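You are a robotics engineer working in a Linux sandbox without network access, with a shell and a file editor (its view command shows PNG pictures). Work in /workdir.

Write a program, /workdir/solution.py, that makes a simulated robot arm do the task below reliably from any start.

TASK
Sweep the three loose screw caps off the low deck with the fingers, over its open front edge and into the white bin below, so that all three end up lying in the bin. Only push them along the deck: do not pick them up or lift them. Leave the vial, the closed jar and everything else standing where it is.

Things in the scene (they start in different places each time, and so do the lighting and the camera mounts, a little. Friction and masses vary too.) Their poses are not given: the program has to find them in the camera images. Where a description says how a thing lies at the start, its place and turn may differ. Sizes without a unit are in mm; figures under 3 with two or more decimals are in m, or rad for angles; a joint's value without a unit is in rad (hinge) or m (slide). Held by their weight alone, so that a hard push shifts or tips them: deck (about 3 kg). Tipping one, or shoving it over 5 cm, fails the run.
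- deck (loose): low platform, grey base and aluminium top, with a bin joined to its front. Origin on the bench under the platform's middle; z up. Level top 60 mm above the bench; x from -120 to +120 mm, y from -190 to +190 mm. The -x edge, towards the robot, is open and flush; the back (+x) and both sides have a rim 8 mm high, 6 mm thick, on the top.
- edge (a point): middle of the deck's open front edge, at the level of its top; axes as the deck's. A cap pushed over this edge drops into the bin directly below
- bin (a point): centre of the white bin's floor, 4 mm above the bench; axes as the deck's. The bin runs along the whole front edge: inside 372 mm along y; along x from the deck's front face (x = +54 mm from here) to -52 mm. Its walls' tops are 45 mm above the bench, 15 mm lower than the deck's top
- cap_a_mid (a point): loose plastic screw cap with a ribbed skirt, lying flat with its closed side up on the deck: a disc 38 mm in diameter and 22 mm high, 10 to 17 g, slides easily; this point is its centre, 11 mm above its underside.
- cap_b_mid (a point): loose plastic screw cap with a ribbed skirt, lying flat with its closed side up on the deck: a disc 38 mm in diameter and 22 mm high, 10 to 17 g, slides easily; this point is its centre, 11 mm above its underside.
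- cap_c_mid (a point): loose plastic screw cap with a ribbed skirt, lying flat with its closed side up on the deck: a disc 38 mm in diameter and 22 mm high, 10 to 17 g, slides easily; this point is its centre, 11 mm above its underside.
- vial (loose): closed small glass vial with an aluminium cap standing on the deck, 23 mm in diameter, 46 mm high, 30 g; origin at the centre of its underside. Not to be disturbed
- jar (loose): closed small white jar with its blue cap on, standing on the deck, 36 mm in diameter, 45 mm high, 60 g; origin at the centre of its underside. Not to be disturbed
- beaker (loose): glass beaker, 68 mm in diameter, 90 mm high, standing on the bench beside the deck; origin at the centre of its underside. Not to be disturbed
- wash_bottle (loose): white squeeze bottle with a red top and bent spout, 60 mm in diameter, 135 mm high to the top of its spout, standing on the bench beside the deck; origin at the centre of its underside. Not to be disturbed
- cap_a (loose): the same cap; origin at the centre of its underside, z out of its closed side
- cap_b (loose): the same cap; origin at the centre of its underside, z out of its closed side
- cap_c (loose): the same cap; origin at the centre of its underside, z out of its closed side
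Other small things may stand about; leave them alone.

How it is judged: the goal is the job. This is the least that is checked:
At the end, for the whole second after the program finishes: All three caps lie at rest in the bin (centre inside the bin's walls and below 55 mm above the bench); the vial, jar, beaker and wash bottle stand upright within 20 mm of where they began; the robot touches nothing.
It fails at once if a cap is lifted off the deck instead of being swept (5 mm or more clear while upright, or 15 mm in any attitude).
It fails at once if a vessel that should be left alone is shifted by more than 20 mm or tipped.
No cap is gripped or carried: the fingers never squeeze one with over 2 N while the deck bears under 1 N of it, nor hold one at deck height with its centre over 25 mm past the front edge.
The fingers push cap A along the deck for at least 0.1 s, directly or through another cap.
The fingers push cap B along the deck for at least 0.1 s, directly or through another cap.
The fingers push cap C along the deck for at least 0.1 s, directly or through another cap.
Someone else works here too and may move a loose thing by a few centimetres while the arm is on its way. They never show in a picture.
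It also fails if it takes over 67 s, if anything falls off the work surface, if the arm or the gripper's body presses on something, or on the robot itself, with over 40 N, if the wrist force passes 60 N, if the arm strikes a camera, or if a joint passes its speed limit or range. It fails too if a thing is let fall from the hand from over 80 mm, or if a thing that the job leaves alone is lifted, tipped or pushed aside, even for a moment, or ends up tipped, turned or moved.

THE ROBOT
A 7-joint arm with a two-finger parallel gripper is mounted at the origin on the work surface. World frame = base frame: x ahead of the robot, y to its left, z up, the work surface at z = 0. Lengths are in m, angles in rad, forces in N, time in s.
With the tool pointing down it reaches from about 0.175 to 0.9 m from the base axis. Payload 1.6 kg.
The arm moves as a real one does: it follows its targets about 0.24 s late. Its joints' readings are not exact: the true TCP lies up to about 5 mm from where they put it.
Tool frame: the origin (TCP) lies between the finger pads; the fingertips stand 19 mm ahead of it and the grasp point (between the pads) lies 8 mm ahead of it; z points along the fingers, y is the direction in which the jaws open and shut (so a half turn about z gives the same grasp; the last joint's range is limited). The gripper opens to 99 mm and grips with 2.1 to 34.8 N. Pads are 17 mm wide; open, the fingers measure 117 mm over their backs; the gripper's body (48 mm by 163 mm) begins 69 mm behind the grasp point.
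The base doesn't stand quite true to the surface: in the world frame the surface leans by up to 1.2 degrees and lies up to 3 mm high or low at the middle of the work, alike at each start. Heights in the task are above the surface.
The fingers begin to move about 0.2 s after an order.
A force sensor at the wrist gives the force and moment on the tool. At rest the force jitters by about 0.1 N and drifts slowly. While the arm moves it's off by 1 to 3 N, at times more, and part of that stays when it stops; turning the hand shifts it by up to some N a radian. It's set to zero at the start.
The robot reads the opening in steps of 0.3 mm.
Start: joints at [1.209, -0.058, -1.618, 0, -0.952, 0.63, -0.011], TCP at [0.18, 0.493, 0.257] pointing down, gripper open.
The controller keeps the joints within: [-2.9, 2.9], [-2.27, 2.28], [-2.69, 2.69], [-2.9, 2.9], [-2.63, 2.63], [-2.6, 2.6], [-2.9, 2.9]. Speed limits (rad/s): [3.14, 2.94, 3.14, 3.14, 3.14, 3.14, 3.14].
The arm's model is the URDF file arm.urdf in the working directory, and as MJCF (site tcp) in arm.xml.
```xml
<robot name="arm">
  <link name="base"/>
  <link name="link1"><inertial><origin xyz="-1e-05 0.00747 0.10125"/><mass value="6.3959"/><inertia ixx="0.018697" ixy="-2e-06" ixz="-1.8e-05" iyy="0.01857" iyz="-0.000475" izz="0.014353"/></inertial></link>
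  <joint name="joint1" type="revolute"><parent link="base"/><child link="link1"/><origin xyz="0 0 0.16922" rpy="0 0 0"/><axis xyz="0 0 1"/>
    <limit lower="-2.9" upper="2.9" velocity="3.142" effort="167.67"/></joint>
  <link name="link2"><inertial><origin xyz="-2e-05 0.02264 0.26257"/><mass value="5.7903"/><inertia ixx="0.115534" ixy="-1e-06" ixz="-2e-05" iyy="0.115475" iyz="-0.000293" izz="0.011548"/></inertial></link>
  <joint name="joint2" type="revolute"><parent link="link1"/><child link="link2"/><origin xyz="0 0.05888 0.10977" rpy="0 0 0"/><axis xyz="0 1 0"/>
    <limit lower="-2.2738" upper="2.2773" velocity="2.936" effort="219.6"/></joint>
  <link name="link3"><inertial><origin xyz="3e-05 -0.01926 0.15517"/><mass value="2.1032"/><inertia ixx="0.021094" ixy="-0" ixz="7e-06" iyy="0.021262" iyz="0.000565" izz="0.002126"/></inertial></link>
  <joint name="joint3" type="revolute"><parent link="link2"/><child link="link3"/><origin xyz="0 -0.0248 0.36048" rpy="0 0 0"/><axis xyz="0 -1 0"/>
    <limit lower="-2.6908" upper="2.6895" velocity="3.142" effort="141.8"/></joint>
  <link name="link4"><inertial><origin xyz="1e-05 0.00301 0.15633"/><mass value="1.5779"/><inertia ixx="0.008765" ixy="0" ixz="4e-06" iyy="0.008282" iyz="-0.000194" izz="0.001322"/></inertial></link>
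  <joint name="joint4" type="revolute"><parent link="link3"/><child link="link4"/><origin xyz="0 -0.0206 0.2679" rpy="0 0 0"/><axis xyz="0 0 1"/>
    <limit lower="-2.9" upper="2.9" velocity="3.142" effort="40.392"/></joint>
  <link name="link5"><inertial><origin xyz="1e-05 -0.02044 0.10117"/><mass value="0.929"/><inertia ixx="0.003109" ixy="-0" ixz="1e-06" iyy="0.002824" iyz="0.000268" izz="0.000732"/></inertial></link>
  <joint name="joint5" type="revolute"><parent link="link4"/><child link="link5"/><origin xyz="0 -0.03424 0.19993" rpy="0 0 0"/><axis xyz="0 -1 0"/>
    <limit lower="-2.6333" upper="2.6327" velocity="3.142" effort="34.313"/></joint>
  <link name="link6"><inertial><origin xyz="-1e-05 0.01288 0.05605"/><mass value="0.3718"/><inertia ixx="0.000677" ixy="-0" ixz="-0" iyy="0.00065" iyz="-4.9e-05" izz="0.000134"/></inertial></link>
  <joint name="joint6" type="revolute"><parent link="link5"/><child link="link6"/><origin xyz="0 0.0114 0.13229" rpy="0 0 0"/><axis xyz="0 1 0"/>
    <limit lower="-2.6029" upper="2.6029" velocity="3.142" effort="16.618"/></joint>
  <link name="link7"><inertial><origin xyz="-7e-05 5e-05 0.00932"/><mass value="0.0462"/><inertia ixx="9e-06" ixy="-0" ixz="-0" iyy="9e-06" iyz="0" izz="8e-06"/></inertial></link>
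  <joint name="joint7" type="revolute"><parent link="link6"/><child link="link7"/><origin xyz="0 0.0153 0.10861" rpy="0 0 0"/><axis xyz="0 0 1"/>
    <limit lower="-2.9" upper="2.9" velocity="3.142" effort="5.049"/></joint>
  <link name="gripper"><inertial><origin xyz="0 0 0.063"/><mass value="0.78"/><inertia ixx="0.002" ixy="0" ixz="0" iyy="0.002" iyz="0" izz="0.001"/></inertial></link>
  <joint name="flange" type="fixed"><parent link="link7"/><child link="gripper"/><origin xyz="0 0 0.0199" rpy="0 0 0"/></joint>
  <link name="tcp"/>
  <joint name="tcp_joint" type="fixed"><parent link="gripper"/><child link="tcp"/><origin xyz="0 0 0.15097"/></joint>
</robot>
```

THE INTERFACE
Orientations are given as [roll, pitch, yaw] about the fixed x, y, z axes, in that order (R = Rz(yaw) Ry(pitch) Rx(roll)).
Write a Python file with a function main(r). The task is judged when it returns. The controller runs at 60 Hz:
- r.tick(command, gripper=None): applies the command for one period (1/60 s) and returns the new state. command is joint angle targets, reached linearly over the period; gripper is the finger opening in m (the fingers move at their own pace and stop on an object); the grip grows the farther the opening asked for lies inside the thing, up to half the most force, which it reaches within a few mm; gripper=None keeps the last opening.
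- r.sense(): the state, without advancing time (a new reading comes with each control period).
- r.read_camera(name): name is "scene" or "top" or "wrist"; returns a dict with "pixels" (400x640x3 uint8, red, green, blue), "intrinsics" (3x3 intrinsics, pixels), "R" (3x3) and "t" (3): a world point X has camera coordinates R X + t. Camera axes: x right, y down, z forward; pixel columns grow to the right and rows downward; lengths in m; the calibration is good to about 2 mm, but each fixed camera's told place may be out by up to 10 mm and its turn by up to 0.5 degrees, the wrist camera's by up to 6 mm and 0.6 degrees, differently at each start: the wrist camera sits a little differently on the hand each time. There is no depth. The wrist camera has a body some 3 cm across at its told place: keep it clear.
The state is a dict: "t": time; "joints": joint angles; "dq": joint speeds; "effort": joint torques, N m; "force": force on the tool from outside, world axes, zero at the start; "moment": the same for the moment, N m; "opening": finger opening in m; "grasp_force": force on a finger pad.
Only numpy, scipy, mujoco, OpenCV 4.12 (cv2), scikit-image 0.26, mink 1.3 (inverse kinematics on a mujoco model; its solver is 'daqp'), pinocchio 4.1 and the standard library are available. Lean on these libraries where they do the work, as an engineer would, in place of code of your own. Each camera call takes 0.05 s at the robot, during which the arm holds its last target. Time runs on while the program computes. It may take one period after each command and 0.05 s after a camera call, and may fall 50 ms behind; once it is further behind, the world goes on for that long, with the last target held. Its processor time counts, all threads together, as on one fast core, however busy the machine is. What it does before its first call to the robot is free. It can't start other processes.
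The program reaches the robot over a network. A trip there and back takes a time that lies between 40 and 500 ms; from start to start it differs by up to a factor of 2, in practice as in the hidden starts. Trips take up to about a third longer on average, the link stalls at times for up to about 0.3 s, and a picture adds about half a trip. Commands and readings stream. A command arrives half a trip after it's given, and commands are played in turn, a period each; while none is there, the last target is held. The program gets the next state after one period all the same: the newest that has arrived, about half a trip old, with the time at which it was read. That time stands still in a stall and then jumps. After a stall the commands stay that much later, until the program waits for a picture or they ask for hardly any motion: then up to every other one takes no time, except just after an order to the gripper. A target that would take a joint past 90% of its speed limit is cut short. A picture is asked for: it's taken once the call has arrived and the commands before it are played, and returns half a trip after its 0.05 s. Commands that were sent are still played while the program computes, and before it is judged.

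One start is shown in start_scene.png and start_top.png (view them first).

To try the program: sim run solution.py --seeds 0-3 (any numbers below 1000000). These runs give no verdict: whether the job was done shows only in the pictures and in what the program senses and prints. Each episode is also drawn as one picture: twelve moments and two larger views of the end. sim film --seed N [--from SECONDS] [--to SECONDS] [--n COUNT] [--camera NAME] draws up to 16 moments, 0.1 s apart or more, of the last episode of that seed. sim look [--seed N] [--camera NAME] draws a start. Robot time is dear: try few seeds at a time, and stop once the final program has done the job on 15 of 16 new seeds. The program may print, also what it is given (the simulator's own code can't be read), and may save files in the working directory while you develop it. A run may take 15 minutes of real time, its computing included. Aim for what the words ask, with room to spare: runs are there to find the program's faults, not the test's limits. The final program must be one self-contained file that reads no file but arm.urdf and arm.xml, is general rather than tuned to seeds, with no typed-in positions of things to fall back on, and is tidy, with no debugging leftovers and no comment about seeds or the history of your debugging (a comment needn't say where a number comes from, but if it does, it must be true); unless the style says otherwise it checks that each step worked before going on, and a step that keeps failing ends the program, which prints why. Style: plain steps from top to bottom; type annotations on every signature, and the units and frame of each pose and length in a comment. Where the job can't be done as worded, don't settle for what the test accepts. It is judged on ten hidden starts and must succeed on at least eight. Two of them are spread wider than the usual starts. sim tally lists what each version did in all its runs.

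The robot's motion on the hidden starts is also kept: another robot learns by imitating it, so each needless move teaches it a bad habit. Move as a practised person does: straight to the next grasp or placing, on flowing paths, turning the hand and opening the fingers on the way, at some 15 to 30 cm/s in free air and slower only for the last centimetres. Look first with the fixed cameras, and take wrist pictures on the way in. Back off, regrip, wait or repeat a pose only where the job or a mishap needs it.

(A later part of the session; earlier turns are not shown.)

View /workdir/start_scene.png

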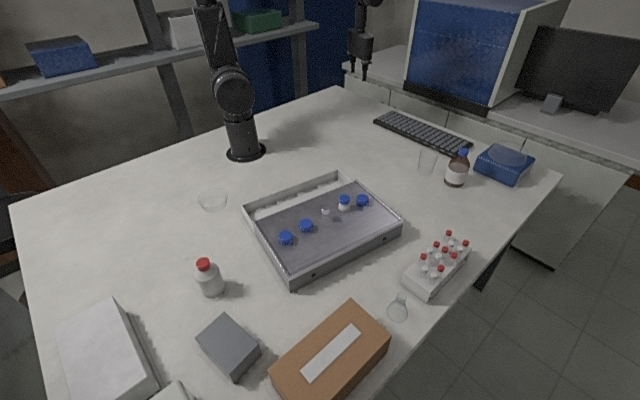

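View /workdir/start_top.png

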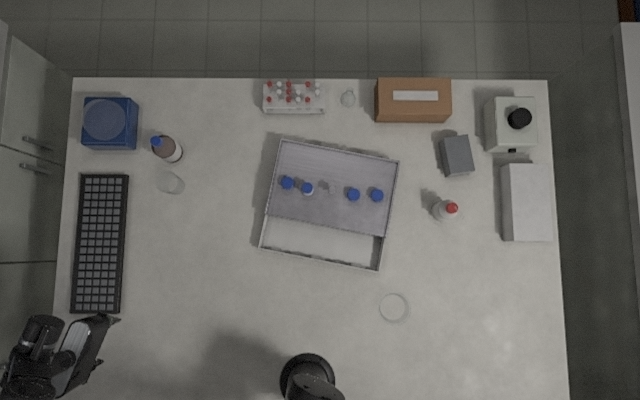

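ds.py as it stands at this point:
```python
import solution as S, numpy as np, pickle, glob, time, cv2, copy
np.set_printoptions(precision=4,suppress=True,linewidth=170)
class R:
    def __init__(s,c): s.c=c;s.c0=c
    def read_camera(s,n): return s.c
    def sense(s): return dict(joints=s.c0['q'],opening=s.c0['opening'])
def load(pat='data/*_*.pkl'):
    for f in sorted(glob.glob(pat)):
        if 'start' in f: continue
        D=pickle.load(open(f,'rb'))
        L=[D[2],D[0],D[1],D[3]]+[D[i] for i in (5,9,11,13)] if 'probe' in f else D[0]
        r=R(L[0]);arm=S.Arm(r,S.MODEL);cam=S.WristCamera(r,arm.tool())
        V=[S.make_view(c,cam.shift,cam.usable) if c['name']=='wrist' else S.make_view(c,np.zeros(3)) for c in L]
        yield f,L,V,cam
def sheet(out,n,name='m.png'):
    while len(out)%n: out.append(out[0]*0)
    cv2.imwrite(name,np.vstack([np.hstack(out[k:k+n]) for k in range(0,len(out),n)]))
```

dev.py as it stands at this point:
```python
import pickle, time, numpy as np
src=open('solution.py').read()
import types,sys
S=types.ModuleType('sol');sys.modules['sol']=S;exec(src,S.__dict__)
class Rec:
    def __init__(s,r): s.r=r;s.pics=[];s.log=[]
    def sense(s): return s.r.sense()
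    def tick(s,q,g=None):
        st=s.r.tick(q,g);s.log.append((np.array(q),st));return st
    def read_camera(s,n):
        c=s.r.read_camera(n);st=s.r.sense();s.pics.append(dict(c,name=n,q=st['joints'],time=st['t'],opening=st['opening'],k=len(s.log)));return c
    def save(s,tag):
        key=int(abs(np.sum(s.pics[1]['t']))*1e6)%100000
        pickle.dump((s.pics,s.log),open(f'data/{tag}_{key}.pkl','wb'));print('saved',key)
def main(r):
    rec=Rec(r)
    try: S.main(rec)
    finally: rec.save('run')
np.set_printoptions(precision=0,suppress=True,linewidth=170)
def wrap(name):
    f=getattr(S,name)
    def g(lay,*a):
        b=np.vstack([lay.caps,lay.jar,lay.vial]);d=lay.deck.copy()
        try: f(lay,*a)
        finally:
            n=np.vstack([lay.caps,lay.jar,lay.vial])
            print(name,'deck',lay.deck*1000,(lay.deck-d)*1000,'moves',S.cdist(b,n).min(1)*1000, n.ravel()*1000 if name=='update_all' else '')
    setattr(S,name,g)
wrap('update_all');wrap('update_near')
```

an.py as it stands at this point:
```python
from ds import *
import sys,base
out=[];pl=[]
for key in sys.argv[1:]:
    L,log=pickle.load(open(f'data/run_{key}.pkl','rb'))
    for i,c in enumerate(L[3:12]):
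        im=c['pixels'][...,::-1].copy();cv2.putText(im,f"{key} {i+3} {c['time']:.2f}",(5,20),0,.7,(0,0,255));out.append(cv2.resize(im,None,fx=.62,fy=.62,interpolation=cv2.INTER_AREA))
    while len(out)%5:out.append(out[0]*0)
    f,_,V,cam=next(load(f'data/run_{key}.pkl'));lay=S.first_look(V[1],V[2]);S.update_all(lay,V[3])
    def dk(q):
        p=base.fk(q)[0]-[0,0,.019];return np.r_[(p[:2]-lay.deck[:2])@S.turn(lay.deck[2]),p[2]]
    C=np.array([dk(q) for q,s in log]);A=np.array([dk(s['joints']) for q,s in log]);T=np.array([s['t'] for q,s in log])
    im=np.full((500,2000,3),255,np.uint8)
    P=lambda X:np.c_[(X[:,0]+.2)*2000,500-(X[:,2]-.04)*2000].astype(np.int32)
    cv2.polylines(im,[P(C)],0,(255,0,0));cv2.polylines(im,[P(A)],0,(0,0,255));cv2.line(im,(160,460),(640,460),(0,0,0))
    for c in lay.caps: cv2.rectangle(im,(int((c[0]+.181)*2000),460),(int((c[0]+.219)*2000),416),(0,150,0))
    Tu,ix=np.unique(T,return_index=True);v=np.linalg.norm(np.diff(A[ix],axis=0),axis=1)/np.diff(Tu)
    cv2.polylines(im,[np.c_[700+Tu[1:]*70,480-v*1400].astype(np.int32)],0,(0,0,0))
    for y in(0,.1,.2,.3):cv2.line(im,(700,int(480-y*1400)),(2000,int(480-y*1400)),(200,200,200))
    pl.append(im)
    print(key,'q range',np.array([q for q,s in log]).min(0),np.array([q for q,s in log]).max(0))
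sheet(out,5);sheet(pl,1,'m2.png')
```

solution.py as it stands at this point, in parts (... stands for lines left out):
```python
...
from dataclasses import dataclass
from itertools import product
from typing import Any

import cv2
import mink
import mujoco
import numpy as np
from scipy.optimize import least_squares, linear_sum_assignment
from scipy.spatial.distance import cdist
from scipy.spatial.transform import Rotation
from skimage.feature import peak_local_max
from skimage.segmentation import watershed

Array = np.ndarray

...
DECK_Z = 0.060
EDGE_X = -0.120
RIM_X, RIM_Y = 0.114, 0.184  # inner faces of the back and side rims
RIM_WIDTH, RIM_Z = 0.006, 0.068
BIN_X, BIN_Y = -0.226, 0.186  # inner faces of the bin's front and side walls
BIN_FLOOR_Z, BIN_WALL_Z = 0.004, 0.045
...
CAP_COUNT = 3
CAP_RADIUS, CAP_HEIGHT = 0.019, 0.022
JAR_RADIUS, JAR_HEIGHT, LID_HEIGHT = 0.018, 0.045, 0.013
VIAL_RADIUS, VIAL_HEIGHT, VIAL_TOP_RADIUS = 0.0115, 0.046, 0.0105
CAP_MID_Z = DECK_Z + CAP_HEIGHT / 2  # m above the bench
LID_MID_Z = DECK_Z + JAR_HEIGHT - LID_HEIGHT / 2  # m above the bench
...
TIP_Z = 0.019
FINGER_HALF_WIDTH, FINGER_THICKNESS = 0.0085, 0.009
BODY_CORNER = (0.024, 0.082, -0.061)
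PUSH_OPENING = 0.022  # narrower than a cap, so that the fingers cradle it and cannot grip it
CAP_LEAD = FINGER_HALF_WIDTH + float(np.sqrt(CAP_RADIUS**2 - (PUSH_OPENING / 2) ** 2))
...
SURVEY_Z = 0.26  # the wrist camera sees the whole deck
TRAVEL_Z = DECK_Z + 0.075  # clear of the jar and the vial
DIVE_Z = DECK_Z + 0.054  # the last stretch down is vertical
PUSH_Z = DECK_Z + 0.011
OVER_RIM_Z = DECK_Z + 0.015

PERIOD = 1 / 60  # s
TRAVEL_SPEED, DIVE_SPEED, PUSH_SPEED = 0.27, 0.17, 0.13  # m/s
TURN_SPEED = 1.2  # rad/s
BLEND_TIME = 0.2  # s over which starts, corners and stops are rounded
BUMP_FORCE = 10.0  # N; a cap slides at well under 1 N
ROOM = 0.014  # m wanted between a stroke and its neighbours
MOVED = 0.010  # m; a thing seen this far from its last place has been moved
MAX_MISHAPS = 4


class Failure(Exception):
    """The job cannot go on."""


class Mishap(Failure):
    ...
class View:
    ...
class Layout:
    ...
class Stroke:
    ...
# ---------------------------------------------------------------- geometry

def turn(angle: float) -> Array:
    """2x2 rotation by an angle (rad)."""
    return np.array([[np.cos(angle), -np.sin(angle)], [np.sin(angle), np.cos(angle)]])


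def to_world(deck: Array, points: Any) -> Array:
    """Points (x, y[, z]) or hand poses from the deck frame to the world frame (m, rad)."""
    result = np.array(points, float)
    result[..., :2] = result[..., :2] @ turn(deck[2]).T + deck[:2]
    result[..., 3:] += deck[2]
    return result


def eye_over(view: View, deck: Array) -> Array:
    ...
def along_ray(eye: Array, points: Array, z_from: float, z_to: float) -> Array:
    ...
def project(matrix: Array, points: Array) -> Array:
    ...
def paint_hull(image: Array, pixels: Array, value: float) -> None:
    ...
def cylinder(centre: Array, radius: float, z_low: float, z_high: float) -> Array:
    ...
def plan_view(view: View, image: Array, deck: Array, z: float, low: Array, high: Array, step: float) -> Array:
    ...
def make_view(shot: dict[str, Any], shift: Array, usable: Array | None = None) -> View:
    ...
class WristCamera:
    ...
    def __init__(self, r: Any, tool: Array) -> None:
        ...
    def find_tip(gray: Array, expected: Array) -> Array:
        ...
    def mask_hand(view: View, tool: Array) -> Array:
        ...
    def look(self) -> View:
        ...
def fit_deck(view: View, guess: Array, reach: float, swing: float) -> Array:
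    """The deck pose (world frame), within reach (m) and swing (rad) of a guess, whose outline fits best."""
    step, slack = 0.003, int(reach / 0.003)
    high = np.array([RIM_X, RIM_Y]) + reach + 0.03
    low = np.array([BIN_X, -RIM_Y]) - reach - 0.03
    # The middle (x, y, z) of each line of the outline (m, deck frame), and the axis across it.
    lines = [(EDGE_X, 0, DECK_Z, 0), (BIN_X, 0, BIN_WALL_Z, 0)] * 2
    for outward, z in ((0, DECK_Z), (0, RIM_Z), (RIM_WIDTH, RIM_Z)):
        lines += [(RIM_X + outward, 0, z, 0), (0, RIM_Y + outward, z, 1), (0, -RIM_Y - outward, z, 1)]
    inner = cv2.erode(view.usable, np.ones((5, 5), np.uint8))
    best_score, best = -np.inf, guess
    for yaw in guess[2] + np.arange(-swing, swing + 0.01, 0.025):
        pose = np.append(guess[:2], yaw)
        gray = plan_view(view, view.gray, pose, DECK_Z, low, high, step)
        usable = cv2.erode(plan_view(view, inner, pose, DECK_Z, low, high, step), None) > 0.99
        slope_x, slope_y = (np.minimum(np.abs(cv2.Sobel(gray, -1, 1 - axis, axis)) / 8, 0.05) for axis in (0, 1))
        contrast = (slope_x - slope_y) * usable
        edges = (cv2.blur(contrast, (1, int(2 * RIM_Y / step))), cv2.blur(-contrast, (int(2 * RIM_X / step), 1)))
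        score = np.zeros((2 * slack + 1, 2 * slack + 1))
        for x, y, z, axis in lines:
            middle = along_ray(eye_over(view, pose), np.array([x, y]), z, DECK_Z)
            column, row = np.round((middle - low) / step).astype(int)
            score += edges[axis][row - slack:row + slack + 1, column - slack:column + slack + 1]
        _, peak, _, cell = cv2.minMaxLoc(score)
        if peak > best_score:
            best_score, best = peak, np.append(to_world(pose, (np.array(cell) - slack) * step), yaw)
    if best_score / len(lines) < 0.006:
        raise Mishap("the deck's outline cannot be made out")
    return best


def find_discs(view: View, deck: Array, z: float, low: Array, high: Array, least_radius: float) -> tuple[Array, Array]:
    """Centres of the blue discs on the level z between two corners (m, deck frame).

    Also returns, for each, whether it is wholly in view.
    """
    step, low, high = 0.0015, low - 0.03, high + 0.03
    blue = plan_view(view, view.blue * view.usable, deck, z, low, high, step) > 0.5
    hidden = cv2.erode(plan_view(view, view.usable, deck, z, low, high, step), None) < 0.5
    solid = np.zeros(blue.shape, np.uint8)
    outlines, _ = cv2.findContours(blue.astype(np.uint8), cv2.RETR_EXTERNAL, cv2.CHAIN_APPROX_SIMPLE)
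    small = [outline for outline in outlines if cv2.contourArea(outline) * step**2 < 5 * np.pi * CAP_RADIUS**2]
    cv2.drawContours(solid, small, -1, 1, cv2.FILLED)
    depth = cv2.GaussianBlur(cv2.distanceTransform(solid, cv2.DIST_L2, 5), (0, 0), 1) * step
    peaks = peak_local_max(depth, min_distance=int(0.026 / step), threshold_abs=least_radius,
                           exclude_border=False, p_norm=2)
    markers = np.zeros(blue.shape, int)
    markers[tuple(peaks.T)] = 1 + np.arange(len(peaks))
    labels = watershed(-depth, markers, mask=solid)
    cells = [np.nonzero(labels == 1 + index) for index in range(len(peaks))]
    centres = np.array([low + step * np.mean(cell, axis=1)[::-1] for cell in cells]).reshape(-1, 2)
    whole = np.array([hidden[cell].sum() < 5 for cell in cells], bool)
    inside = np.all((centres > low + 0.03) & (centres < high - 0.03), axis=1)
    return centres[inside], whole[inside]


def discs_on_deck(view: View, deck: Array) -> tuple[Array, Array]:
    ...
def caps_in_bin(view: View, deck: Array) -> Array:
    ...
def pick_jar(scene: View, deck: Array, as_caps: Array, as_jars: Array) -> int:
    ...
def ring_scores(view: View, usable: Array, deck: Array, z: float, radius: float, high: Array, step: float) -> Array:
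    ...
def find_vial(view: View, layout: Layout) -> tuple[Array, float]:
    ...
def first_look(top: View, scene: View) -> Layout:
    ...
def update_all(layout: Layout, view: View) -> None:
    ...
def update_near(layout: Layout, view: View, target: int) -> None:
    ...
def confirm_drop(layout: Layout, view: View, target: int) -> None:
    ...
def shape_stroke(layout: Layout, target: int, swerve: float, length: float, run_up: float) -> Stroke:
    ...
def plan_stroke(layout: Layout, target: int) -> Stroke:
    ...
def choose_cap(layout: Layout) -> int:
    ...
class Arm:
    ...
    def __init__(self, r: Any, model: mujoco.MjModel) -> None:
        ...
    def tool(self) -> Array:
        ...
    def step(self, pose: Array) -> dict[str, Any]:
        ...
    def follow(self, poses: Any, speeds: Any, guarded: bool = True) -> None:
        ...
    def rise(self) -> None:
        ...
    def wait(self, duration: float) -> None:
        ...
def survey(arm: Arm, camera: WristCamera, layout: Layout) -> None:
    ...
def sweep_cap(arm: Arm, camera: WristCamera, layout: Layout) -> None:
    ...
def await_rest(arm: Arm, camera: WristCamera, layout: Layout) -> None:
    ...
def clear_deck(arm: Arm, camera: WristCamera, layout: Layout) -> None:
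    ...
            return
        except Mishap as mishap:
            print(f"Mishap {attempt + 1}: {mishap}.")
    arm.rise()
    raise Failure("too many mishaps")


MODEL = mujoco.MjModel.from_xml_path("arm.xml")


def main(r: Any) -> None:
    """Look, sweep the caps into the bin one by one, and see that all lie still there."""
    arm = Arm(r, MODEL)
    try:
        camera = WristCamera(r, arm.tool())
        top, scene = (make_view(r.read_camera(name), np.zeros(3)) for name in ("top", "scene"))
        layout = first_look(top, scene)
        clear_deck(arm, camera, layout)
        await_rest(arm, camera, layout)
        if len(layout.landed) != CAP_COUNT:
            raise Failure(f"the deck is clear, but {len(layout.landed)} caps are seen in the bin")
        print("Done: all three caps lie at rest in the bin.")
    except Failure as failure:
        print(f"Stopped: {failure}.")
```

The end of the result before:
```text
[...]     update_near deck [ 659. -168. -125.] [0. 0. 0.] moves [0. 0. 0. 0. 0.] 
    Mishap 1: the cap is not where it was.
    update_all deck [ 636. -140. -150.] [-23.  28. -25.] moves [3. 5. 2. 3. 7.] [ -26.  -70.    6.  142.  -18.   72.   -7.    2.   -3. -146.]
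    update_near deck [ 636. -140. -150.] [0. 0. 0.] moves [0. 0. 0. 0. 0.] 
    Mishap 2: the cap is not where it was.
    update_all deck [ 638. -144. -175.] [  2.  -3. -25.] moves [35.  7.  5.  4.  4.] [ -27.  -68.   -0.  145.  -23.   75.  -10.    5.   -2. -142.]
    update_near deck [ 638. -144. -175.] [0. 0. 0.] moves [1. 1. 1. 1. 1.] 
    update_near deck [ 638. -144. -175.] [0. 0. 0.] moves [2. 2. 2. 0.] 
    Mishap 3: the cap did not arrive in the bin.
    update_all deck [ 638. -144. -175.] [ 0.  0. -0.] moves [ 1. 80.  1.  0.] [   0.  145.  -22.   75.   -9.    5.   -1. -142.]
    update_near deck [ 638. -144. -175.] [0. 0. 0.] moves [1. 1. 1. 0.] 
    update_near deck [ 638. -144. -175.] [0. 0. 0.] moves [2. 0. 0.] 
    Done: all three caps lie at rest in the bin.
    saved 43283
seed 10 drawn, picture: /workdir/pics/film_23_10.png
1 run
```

```bash
cd /workdir; sim film --seed 9 --from 9.4 --to 12.4 --n 16 --camera wrist; cat solution.py | sed -n '330,560p'
```

View /workdir/pics/film_22_9.png

```text
picture: /workdir/pics/part_1_9.png

def find_vial(view: View, layout: Layout) -> tuple[Array, float]:
    """The likeliest place of the vial (m, deck frame), from the circles of its top and foot, and its score."""
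    step, high = 0.001, np.array([RIM_X, RIM_Y])
    usable = view.usable * (1 - cv2.dilate(view.blue, np.ones((7, 7), np.uint8)))
    jar = cylinder(layout.jar, JAR_RADIUS + 0.003, DECK_Z, DECK_Z + JAR_HEIGHT)
    paint_hull(usable, project(view.matrix, to_world(layout.deck, jar)), 0)
    top = ring_scores(view, usable, layout.deck, DECK_Z + VIAL_HEIGHT, VIAL_TOP_RADIUS, high, step)
    foot = ring_scores(view, usable, layout.deck, DECK_Z + 0.002, VIAL_RADIUS, high, step)
    both = np.sqrt(top.clip(0) * cv2.dilate(foot, np.ones((5, 5), np.uint8)).clip(0))
    for centre in np.vstack([layout.caps, layout.jar]):
        cell = np.round((centre + high) / step).astype(int)
        cv2.circle(both, cell.tolist(), int((JAR_RADIUS + VIAL_RADIUS) / step), 0, cv2.FILLED)
    border = int(VIAL_RADIUS / step)
    _, score, _, cell = cv2.minMaxLoc(both[border:-border, border:-border])
    return (np.array(cell) + border) * step - high, score


# ---------------------------------------------------------------- keeping track of things

def first_look(top: View, scene: View) -> Layout:
    """Find the deck, the caps and the jar with the fixed cameras."""
    bench = np.zeros(3)  # a deck pose that leaves points in the world frame
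    spots, _ = find_discs(top, bench, CAP_MID_Z, np.array([0.2, -0.55]), np.array([0.9, 0.55]), 0.011)
    if len(spots) <= CAP_COUNT:
        raise Failure("the top camera does not show the caps and the jar")
    gaps = cdist(spots, spots)
    hub = np.argmin(np.sort(gaps, axis=1)[:, :CAP_COUNT + 1].sum(axis=1))
    middle = spots[np.argsort(gaps[hub])[:CAP_COUNT + 1]].mean(axis=0)
    deck = fit_deck(top, np.append(middle, 0), reach=0.16, swing=0.8)
    discs, _ = discs_on_deck(top, deck)
    if len(discs) != CAP_COUNT + 1:
        raise Failure(f"the deck holds {len(discs)} blue discs, not three caps and a lid")
    as_jars = along_ray(eye_over(top, deck), discs, CAP_MID_Z, LID_MID_Z)
    jar = pick_jar(scene, deck, discs, as_jars)
    return Layout(deck, np.delete(discs, jar, 0), as_jars[jar], vial=np.full(2, np.nan), landed=np.empty((0, 2)))


def update_all(layout: Layout, view: View) -> None:
    """Find everything anew in a wrist picture of the whole deck."""
    layout.deck = fit_deck(view, layout.deck, reach=0.07, swing=0.25)
    discs, _ = discs_on_deck(view, layout.deck)
    as_jars = along_ray(eye_over(view, layout.deck), discs, CAP_MID_Z, LID_MID_Z)
    offsets = np.linalg.norm(as_jars - layout.jar, axis=1)
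    if not np.any(offsets < 0.06):
        raise Mishap("the jar is not where it was")
    layout.jar = as_jars[np.argmin(offsets)]
    layout.caps = np.delete(discs, np.argmin(offsets), 0)
    layout.landed = caps_in_bin(view, layout.deck)
    layout.vial, _ = find_vial(view, layout)


def update_near(layout: Layout, view: View, target: int) -> None:
    """Refresh the things seen in a wrist picture from just above the target cap."""
    discs, whole = discs_on_deck(view, layout.deck)
    discs, eye = discs[whole], eye_over(view, layout.deck)
    expected = np.vstack([layout.caps, along_ray(eye, layout.jar, LID_MID_Z, CAP_MID_Z)])
    gaps = cdist(expected, discs)
    known, seen = linear_sum_assignment(gaps**2)
    moved = gaps[known, seen] > MOVED
    if target not in known or np.any(gaps[known, seen] > 0.07):
        raise Mishap("the cap is not where it was")
    if moved.sum() > 1 or moved.all():
        raise Mishap("the deck may have been moved")
    for index, disc in zip(known, discs[seen]):
        if index < len(layout.caps):
            layout.caps[index] = disc
        else:
            layout.jar = along_ray(eye, disc, CAP_MID_Z, LID_MID_Z)
    vial, score = find_vial(view, layout)
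    if score > 0.28 and np.linalg.norm(vial - layout.vial) < 0.07:
        layout.vial = vial


def confirm_drop(layout: Layout, view: View, target: int) -> None:
    """Check in a wrist picture from above the bin that it holds one more cap."""
    points = np.column_stack([layout.landed, np.full(len(layout.landed), BIN_FLOOR_Z + CAP_HEIGHT / 2)])
    columns = project(view.matrix, to_world(layout.deck, points))[:, 0]
    out_of_view = layout.landed[(columns < 0) | (columns >= view.blue.shape[1])]
    landed = np.vstack([caps_in_bin(view, layout.deck), out_of_view])
    if len(landed) <= CAP_COUNT - len(layout.caps):
        raise Mishap("the cap did not arrive in the bin")
    layout.landed = landed
    layout.caps = np.delete(layout.caps, target, 0)


# ---------------------------------------------------------------- planning

def shape_stroke(layout: Layout, target: int, swerve: float, length: float, run_up: float) -> Stroke:
    """The stroke that carries a cap sideways by swerve over its first length, then straight on.

    The fingers come down run_up short of the cap. All in m, deck frame.
    """
    x, y = layout.caps[target]
    travel = np.linspace(0, x - (EDGE_X - 0.04), 30)
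    to_go = 1 - np.minimum(travel / length, 1)
    cap = np.column_stack([x - travel, y + swerve * (1 - to_go**2)])
    heading = -np.arctan(2 * swerve * to_go / length)
    heading = np.append(heading[0], heading)
    behind = np.column_stack([np.cos(heading), np.sin(heading)])
    hand = np.vstack([cap[0] + run_up * behind[0], cap]) + CAP_LEAD * behind
    across = behind[:, ::-1] * [-1, 1] * (PUSH_OPENING + FINGER_THICKNESS) / 2
    fingers, finger_radius = np.vstack([hand + across, hand - across]), 0.0095

    things = np.vstack([layout.jar, layout.vial, np.delete(layout.caps, target, 0)])
    radii = np.array([JAR_RADIUS, VIAL_RADIUS] + [CAP_RADIUS] * (len(things) - 2))
    gaps = np.array([cdist(cap, things).min(axis=0) - CAP_RADIUS,
                     cdist(fingers, things).min(axis=0) - finger_radius]) - radii
    weights = np.array([1, 1] + [0.3] * (len(things) - 2))
    crowding = np.sum(weights * np.maximum(1 - gaps / ROOM, 0) ** 2)
    rubbing = max(np.abs(cap[:, 1]).max() - max(abs(y), RIM_Y - CAP_RADIUS - 0.006), 0) / 0.005
    over_rim = np.any(np.abs(fingers) * [0, 1] + fingers * [1, 0] > np.array([RIM_X, RIM_Y]) - finger_radius - 0.005)
    detour = 0.1 * abs(heading[0]) + abs(swerve) + 0.3 * (1 - run_up / 0.018) + 0.2 * over_rim
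    path = np.column_stack([hand, np.full(len(hand), OVER_RIM_Z if over_rim else PUSH_Z), heading])
    return Stroke(path, float(gaps[:, :2].min()), float(crowding + rubbing**2 + detour))


def plan_stroke(layout: Layout, target: int) -> Stroke:
    """The plainest stroke that takes a cap past its neighbours and over the edge."""
    straight = shape_stroke(layout, target, 0, 0.1, 0.018)
    if straight.cost < 0.02:
        return straight
    options = product(np.linspace(-0.06, 0.06, 17), (0.04, 0.07, 0.12), (0.018, 0.010))
    return min((shape_stroke(layout, target, swerve, length, run_up)
                for swerve, length, run_up in options if abs(swerve) < 0.7 * length), key=lambda s: s.cost)


def choose_cap(layout: Layout) -> int:
    """The next cap: work across the deck from the right, but put off a cap that is hemmed in."""
    order = np.argsort(layout.caps[:, 1])
    return int(min(order, key=lambda index: max(plan_stroke(layout, index).cost, 0.5)))


# ---------------------------------------------------------------- motion

class Arm:
    """Moves the downward-pointing hand along rounded paths."""

    def __init__(self, r: Any, model: mujoco.MjModel) -> None:
        self.r = r
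        self.state = mink.Configuration(model, np.array(r.sense()["joints"], float))
        self.task = mink.FrameTask("tcp", "site", position_cost=1.0, orientation_cost=0.5)
        self.limits = [mink.ConfigurationLimit(model)]
        tool = self.tool()
        # The hand pose last commanded (m, rad; world frame).
        self.pose = np.append(tool[:3, 3] - [0, 0, TIP_Z], np.arctan2(-tool[1, 0], -tool[0, 0]))

    def tool(self) -> Array:
        """4x4 pose of the TCP as last commanded (m, world frame)."""
        return self.state.get_transform_frame_to_world("tcp", "site").as_matrix()

    def step(self, pose: Array) -> dict[str, Any]:
        """Command a hand pose (m, rad; world frame) for one period."""
        tool = np.eye(4)
        tool[:3, :3] = Rotation.from_euler("yz", [np.pi, pose[3]]).as_matrix()
        tool[:3, 3] = pose[:3] + [0, 0, TIP_Z]
        self.task.set_target(mink.SE3.from_matrix(tool))
        velocity = mink.solve_ik(self.state, [self.task], PERIOD, "daqp", damping=1e-4, limits=self.limits)
        self.state.integrate_inplace(velocity, PERIOD)
        self.pose = pose
        return self.r.tick(self.state.q, PUSH_OPENING)

    def follow(self, poses: Any, speeds: Any, guarded: bool = True) -> None:
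        """Flow through hand poses (m, rad; world frame), each approached at its speed (m/s)."""
        poses = np.vstack([self.pose, poses])
        legs = np.diff(poses, axis=0)
        spans = np.maximum(np.linalg.norm(legs[:, :3], axis=1) / speeds, np.abs(legs[:, 3]) / TURN_SPEED)
        times = np.append(0, np.cumsum(spans))
        window = np.ones(round(BLEND_TIME / PERIOD))
        ticks = np.arange(2 - len(window), times[-1] / PERIOD + len(window)) * PERIOD
        track = [np.convolve(np.interp(ticks, times, axis), window / window.sum(), "valid") for axis in poses.T]
        rest = np.array(self.r.sense()["force"])
        for pose in np.transpose(track):
            force = self.step(pose)["force"]
            rest += 0.03 * (force - rest)  # follows the sensor's slow drift
            if guarded and np.linalg.norm(force - rest) > BUMP_FORCE:
                raise Mishap("the hand bumped into something")

    def rise(self) -> None:
        """Lift the fingers straight up, clear of everything on the deck."""
        if self.pose[2] < TRAVEL_Z - 0.005:
            self.follow([*self.pose[:2], TRAVEL_Z, self.pose[3]], DIVE_SPEED, guarded=False)

    def wait(self, duration: float) -> None:
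        """Hold still for a time (s)."""
        for _ in range(int(duration / PERIOD)):
            self.step(self.pose)


# ---------------------------------------------------------------- the job

def survey(arm: Arm, camera: WristCamera, layout: Layout) -> None:
    """Pass high over the deck and find everything on it."""
    arm.rise()
    arm.follow(to_world(layout.deck, [-0.015, 0, SURVEY_Z, 0]), TRAVEL_SPEED)
    update_all(layout, camera.look())


def sweep_cap(arm: Arm, camera: WristCamera, layout: Layout) -> None:
    """Reach over the next cap, look, drop in behind it, push it off and see that it landed."""
    target = choose_cap(layout)
    heading = plan_stroke(layout, target).path[0, 3]
    arm.follow(to_world(layout.deck, [*layout.caps[target] - [0.005, 0], TRAVEL_Z, heading]), TRAVEL_SPEED)
    update_near(layout, camera.look(), target)

    stroke = plan_stroke(layout, target)
    if stroke.clearance < 0:
        raise Mishap("the cap cannot pass the jar or the vial without touching it")
    start, end = stroke.path[0], stroke.path[-1]
    dive = [*start[:2], DIVE_Z, start[3]]
    if len(layout.caps) > 1:
        follow_through = [EDGE_X - 0.04, end[1], TRAVEL_Z, 0]
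    else:  # withdraw to where the whole bin is in view
        follow_through = [EDGE_X - 0.03, np.clip(end[1], -0.04, 0.04), SURVEY_Z - 0.03, 0]
    speeds = [DIVE_SPEED] + [PUSH_SPEED] * len(stroke.path) + [TRAVEL_SPEED]
    arm.follow(to_world(layout.deck, np.vstack([dive, stroke.path, follow_through])), speeds)
    confirm_drop(layout, camera.look(), target)


def await_rest(arm: Arm, camera: WristCamera, layout: Layout) -> None:
    """Watch the bin until no cap rolls any more."""
    for _ in range(30):
        arm.wait(0.4)
        before, layout.landed = layout.landed, caps_in_bin(camera.look(), layout.deck)
        if len(before) == len(layout.landed) > 0 and cdist(before, layout.landed).min(axis=0).max() < 0.0015:
            return
    raise Failure("the caps do not come to rest")


def clear_deck(arm: Arm, camera: WristCamera, layout: Layout) -> None:
    """Sweep off every cap; after a mishap, survey the deck again and carry on."""
```

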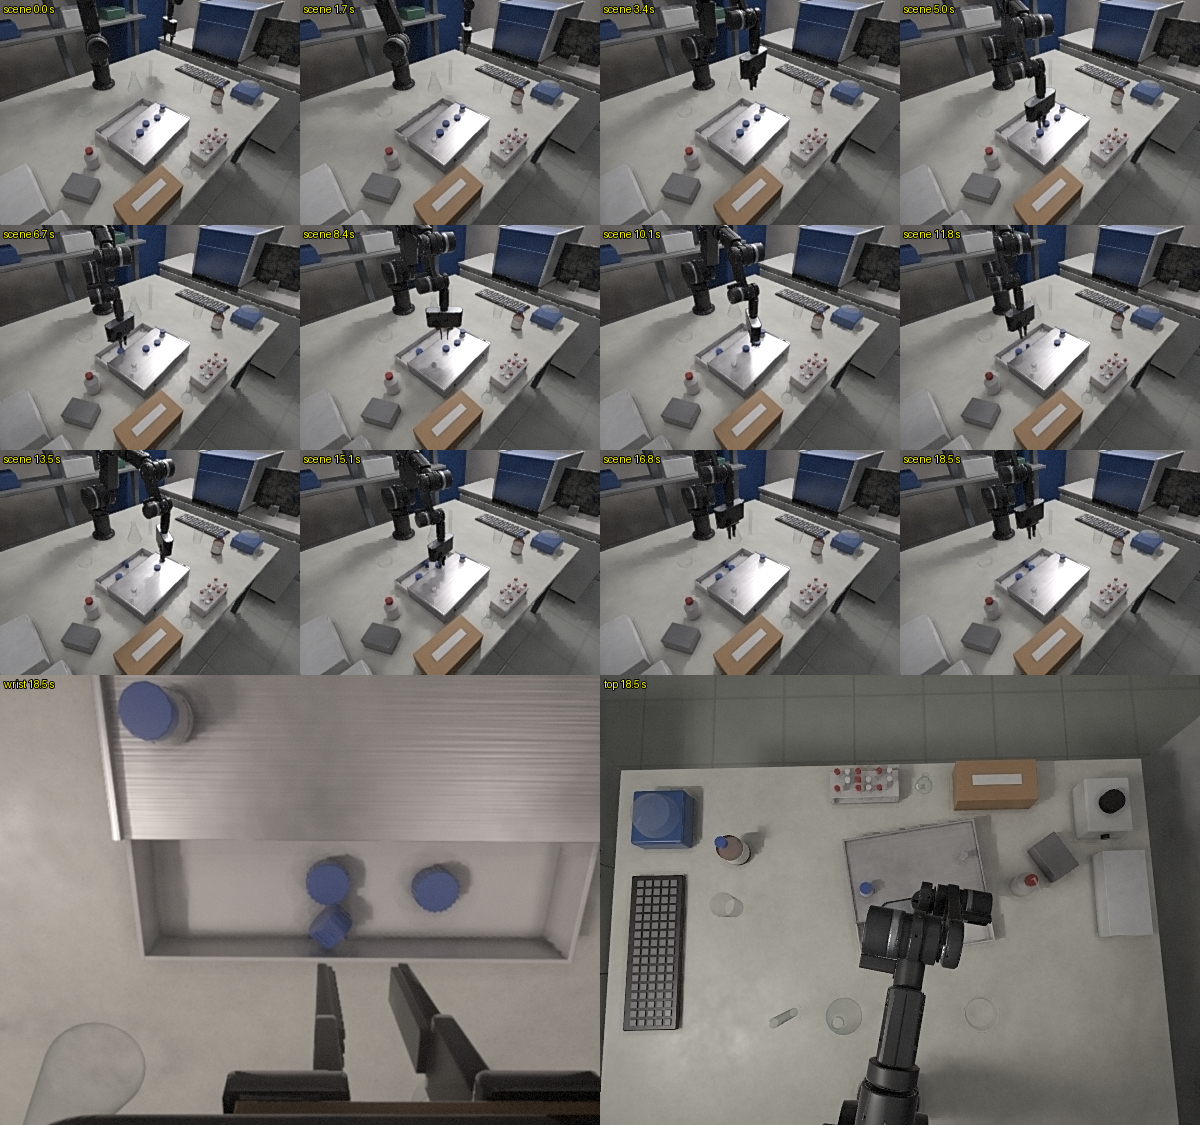

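```bash
cd /workdir; python - <<'E'
exec(open('ed.py').read())
rep('''def update_all(''','''def follow_jar(layout: Layout, as_caps: Array, as_jars: Array) -> int:
    """Index of the disc that is the jar if things have moved as little as possible, singly or all together.

    as_caps, as_jars: as for pick_jar (m, deck frame).
    """
    def movement(jar: int, slide: Array) -> float:
        caps = np.delete(as_caps, jar, 0)
        return (np.linalg.norm(slide) + np.linalg.norm(as_jars[jar] - slide - layout.jar)
                + cdist(caps - slide, layout.caps).min(axis=1).sum())

    offsets = as_jars - layout.jar
    near = np.flatnonzero(np.linalg.norm(offsets, axis=1) < FARTHEST_MOVE)
    if len(near) == 0:
        raise Mishap("the jar is not where it was")
    return int(min(near, key=lambda jar: min(movement(jar, np.zeros(2)), movement(jar, offsets[jar]))))


def update_all(''')
rep('''    offsets = np.linalg.norm(as_jars - layout.jar, axis=1)
    if not np.any(offsets < 0.06):
        raise Mishap("the jar is not where it was")
    layout.jar = as_jars[np.argmin(offsets)]
    layout.caps = np.delete(discs, np.argmin(offsets), 0)
''','''    jar = follow_jar(layout, discs, as_jars)
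    layout.jar, layout.caps = as_jars[jar], np.delete(discs, jar, 0)
''')
rep("MAX_MISHAPS = 4","FARTHEST_MOVE = 0.07  # m; how far from its last place a thing is looked for\nSURE_VIAL_SCORE = 0.28\nMAX_MISHAPS = 5")
rep("reach=0.07, swing","reach=FARTHEST_MOVE, swing")
rep("gaps[known, seen] > 0.07)","gaps[known, seen] > FARTHEST_MOVE)")
rep("score > 0.28 and np.linalg.norm(vial - layout.vial) < 0.07","score > SURE_VIAL_SCORE and np.linalg.norm(vial - layout.vial) < FARTHEST_MOVE")
rep('''    arm.follow(to_world(layout.deck, [*layout.caps[target] - [0.005, 0], TRAVEL_Z, heading]), TRAVEL_SPEED)
''','''    lookout = layout.caps[target] - [0.018, 0]  # m, deck frame; any farther back and the fingers hide the cap
    arm.follow(to_world(layout.deck, [*lookout, TRAVEL_Z, heading]), TRAVEL_SPEED)
''')
rep("m, deck frame; any farther back and the fingers hide the cap","m, deck frame; short of the cap, so the fingers don't hide it")
rep('''    dive = [*start[:2], DIVE_Z, start[3]]
''','''    dive = [*start[:2], DIVE_Z, start[3]]  # this and follow_through: hand poses (m, rad; deck frame)
''')
rep('''    arm.follow(to_world(layout.deck, [-0.015, 0, SURVEY_Z, 0]), TRAVEL_SPEED)
''','''    overhead = [-0.015, 0, SURVEY_Z, 0]  # hand pose (m, rad; deck frame)
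    arm.follow(to_world(layout.deck, overhead), TRAVEL_SPEED)
''')
rep('''MODEL = mujoco.MjModel.from_xml_path("arm.xml")


''','')
rep("arm = Arm(r, MODEL)",'arm = Arm(r, mujoco.MjModel.from_xml_path("arm.xml"))')
rep("import numpy as np\n","import numpy as np\nfrom numpy.typing import ArrayLike\n")
rep("points: Any","points: ArrayLike");rep("poses: Any, speeds: Any","poses: ArrayLike, speeds: ArrayLike")
rep('''    spots, _ = find_discs(top, bench, CAP_MID_Z, np.array([0.2, -0.55]), np.array([0.9, 0.55]), 0.011)
''','''    workspace = np.array([0.2, -0.55]), np.array([0.9, 0.55])  # corners (m, world frame)
    spots, _ = find_discs(top, bench, CAP_MID_Z, *workspace, least_radius=0.011)
''')
rep('''    gaps = cdist(spots, spots)
''','''    # The search for the deck starts at the tightest group of four blue discs.
    gaps = cdist(spots, spots)
''')
rep("    Also returns, for each, whether it is wholly in view.","    Specks under least_radius (m) are ignored. Also returns, for each disc, whether it is wholly in view.")
rep("    step, slack = 0.003, int(reach / 0.003)\n","    step = 0.003  # m per cell\n    slack = int(reach / step)\n")
rep("    # The middle (x, y, z) of each line of the outline (m, deck frame), and the axis across it.\n","    # The middle (x, y, z) of each line of the outline (m, deck frame), and the axis across it.\n    # The single lines in front count twice, as each rim shows three.\n")
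rep("    step, low, high = 0.0015, low - 0.03, high + 0.03\n","    step, margin = 0.0015, 0.03  # m\n    low, high = low - margin, high + margin\n")
rep("(centres > low + 0.03) & (centres < high - 0.03)","(centres > low + margin) & (centres < high - margin)")
rep("    step, high = 0.001, np.array([RIM_X, RIM_Y])\n","    step, high = 0.001, np.array([RIM_X, RIM_Y])  # m, deck frame\n")
rep("    things = np.vstack([layout.jar,","    # Cost: crowding the neighbours, rubbing along a side rim, and straying from the plain push.\n    things = np.vstack([layout.jar,")
rep('''    over_rim = np.any(np.abs(fingers) * [0, 1] + fingers * [1, 0] > np.array([RIM_X, RIM_Y]) - finger_radius - 0.005)
''','''    over_rim = max(fingers[:, 0].max() - RIM_X, np.abs(fingers[:, 1]).max() - RIM_Y) + finger_radius > -0.005
''')
rep("(1 - run_up / 0.018)","(1 - run_up / RUN_UP)");rep("0, 0.1, 0.018)","swerve=0, length=0.1, run_up=RUN_UP)");rep("(0.018, 0.010))","(RUN_UP, 0.010))  # m")
rep("ROOM = 0.014","RUN_UP = 0.018  # m between the fingers and the cap where they come down\nROOM = 0.014")
rep('''    """Watch the bin until no cap rolls any more."""''','''    """Watch the bin until no cap moves 1.5 mm from one picture to the next."""''')
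save()
E
sed -i "s/S.MODEL/S.mujoco.MjModel.from_xml_path('arm.xml')/" ds.py
cat > t10.py <<'E'
from ds import *
import copy
for f,L,V,cam in load('data/run*'):
    lay=S.first_look(V[1],V[2]);ref=copy.deepcopy(lay);S.update_all(ref,V[3]);bad=0
    for a in np.arange(8)*np.pi/4:
        d=.04*np.array([np.cos(a),np.sin(a)])
        for mode in range(4):
            l=copy.deepcopy(lay)
            if mode==0:l.caps+=d;l.jar+=d
            if mode==1:l.jar+=d
            if mode==2:l.caps[np.argmin(np.linalg.norm(l.caps-l.jar,axis=1))]+=d
            if mode==3:l.deck+=[*d,.1]
            S.update_all(l,V[3]);bad+=np.linalg.norm(S.to_world(l.deck,l.jar)-S.to_world(ref.deck,ref.jar))>.004 or np.linalg.norm(l.deck[:2]-ref.deck[:2])>.012
    print(f,bad)
E
python t10.py; awk 'length>120' solution.py; grep -n "DBG\|global" solution.py; sim run solution.py --seeds 100-107 | grep -v "printed"
```

```text
data/run_32179.pkl 0
data/run_34188.pkl 1
data/run_43283.pkl 0
data/run_43334.pkl 0
data/run_44872.pkl 0
data/run_48286.pkl 1
data/run_57687.pkl 0
data/run_65235.pkl 0
data/run_67313.pkl 0
data/run_74712.pkl 0
data/run_90510.pkl 0
        _, labels, stats, _ = cv2.connectedComponentsWithStats((window > min(0.5 * window.max(), 0.28)).astype(np.uint8))
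seed 100: ran (18.0 s, 0.1 s of it while the program computed)
  peaks (forces smoothed over 0.04 s; joint_speed as a share of its limit): {'wrist_N': 0.89, 'joint_speed': 0.22}
    Done: all three caps lie at rest in the bin.
seed 101: ran (17.04 s, 0.1 s of it while the program computed)
  peaks (forces smoothed over 0.04 s; joint_speed as a share of its limit): {'wrist_N': 0.91, 'joint_speed': 0.2}
    Done: all three caps lie at rest in the bin.
seed 102: ran (16.92 s, 0.09 s of it while the program computed)
  peaks (forces smoothed over 0.04 s; joint_speed as a share of its limit): {'wrist_N': 0.92, 'joint_speed': 0.22}
    Done: all three caps lie at rest in the bin.
seed 103: ran (17.08 s, 0.1 s of it while the program computed)
  peaks (forces smoothed over 0.04 s; joint_speed as a share of its limit): {'wrist_N': 0.89, 'joint_speed': 0.2}
    Done: all three caps lie at rest in the bin.
seed 104: ran (14.69 s, 0.09 s of it while the program computed)
  peaks (forces smoothed over 0.04 s; joint_speed as a share of its limit): {'wrist_N': 0.94, 'joint_speed': 0.21}
    Mishap 1: the cap did not arrive in the bin.
    Mishap 2: the cap did not arrive in the bin.
    Stopped: the deck is clear, but 2 caps are seen in the bin.
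seed 105: ran (16.87 s, 0.08 s of it while the program computed)
  peaks (forces smoothed over 0.04 s; joint_speed as a share of its limit): {'wrist_N': 0.95, 'joint_speed': 0.2}
    Done: all three caps lie at rest in the bin.
seed 106: ran (17.93 s, 0.07 s of it while the program computed)
  peaks (forces smoothed over 0.04 s; joint_speed as a share of its limit): {'wrist_N': 0.9, 'joint_speed': 0.21}
    Done: all three caps lie at rest in the bin.
seed 107: ran (16.1 s, 0.09 s of it while the program computed)
  peaks (forces smoothed over 0.04 s; joint_speed as a share of its limit): {'wrist_N': 0.88, 'joint_speed': 0.18}
    Done: all three caps lie at rest in the bin.
seed 100 drawn, picture: /workdir/pics/film_31_100.png
seed 101 drawn, picture: /workdir/pics/film_31_101.png
seed 102 drawn, picture: /workdir/pics/film_31_102.png
seed 103 drawn, picture: /workdir/pics/film_31_103.png
seed 104 drawn, picture: /workdir/pics/film_31_104.png
seed 105 drawn, picture: /workdir/pics/film_31_105.png
seed 106 drawn, picture: /workdir/pics/film_31_106.png
seed 107 drawn, picture: /workdir/pics/film_31_107.png
8 run
```

View /workdir/pics/film_31_104.png

```bash
cd /workdir; sim run dev.py --seeds 104 | tee o.txt; python an.py $(grep saved o.txt | awk '{print $2}')
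```

View /workdir/m.png

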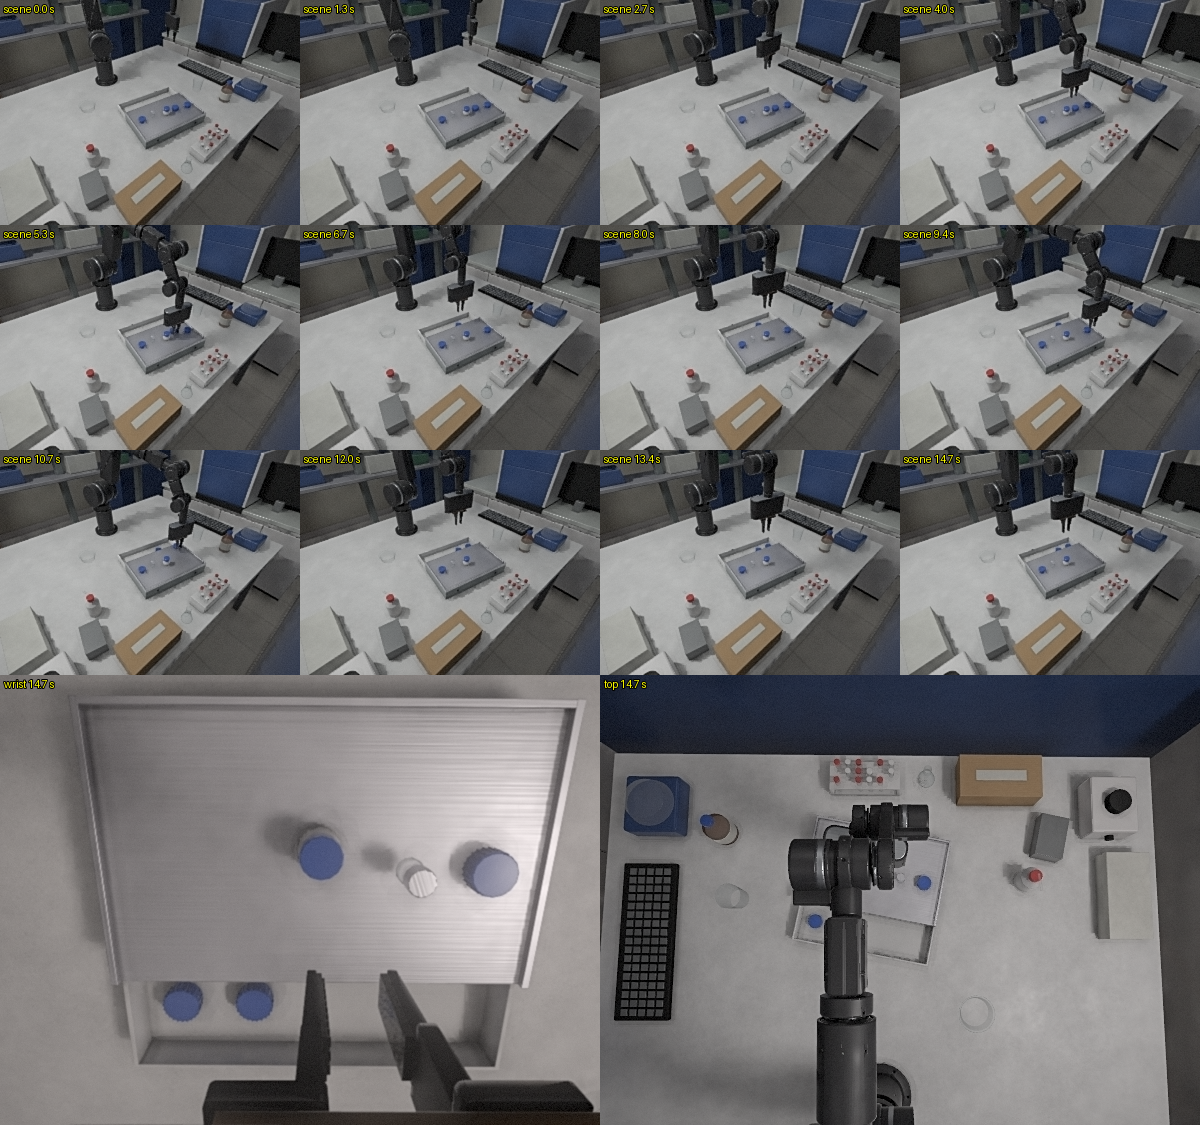

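```text
seed 104: ran (14.73 s, 0.17 s of it while the program computed)
  peaks (forces smoothed over 0.04 s; joint_speed as a share of its limit): {'wrist_N': 0.94, 'joint_speed': 0.21}
  printed:
    update_all deck [ 614.   12. -175.] [ 16. -15.  -0.] moves [11. 10. 68.  9. nan] [ 14. 143.   1.  67.   6.   1. -14. -74.]
    update_near deck [ 614.   12. -175.] [0. 0. 0.] moves [1. 2. 1. 1.] 
    Mishap 1: the cap did not arrive in the bin.
    update_all deck [ 614.    9. -175.] [-1. -3. -0.] moves [ 2. 62.  3.  3.] [ 14. 146.   5.   5. -14. -70.]
    update_near deck [ 614.    9. -175.] [0. 0. 0.] moves [1. 0. 0.] 
    Mishap 2: the cap did not arrive in the bin.
    update_all deck [ 614.    9. -175.] [ 0.  0. -0.] moves [141.   0.   1.] [  5.   5. -14. -71.]
    Stopped: the deck is clear, but 2 caps are seen in the bin.
    saved 27761
seed 104 drawn, picture: /workdir/pics/film_32_104.png
1 run
27761 q range [ 0.009  -0.2306 -1.8746 -0.     -1.0236  0.4143 -0.011 ] [ 1.2081  0.5072 -1.2789  0.     -0.7029  0.7183  0.4914]
```

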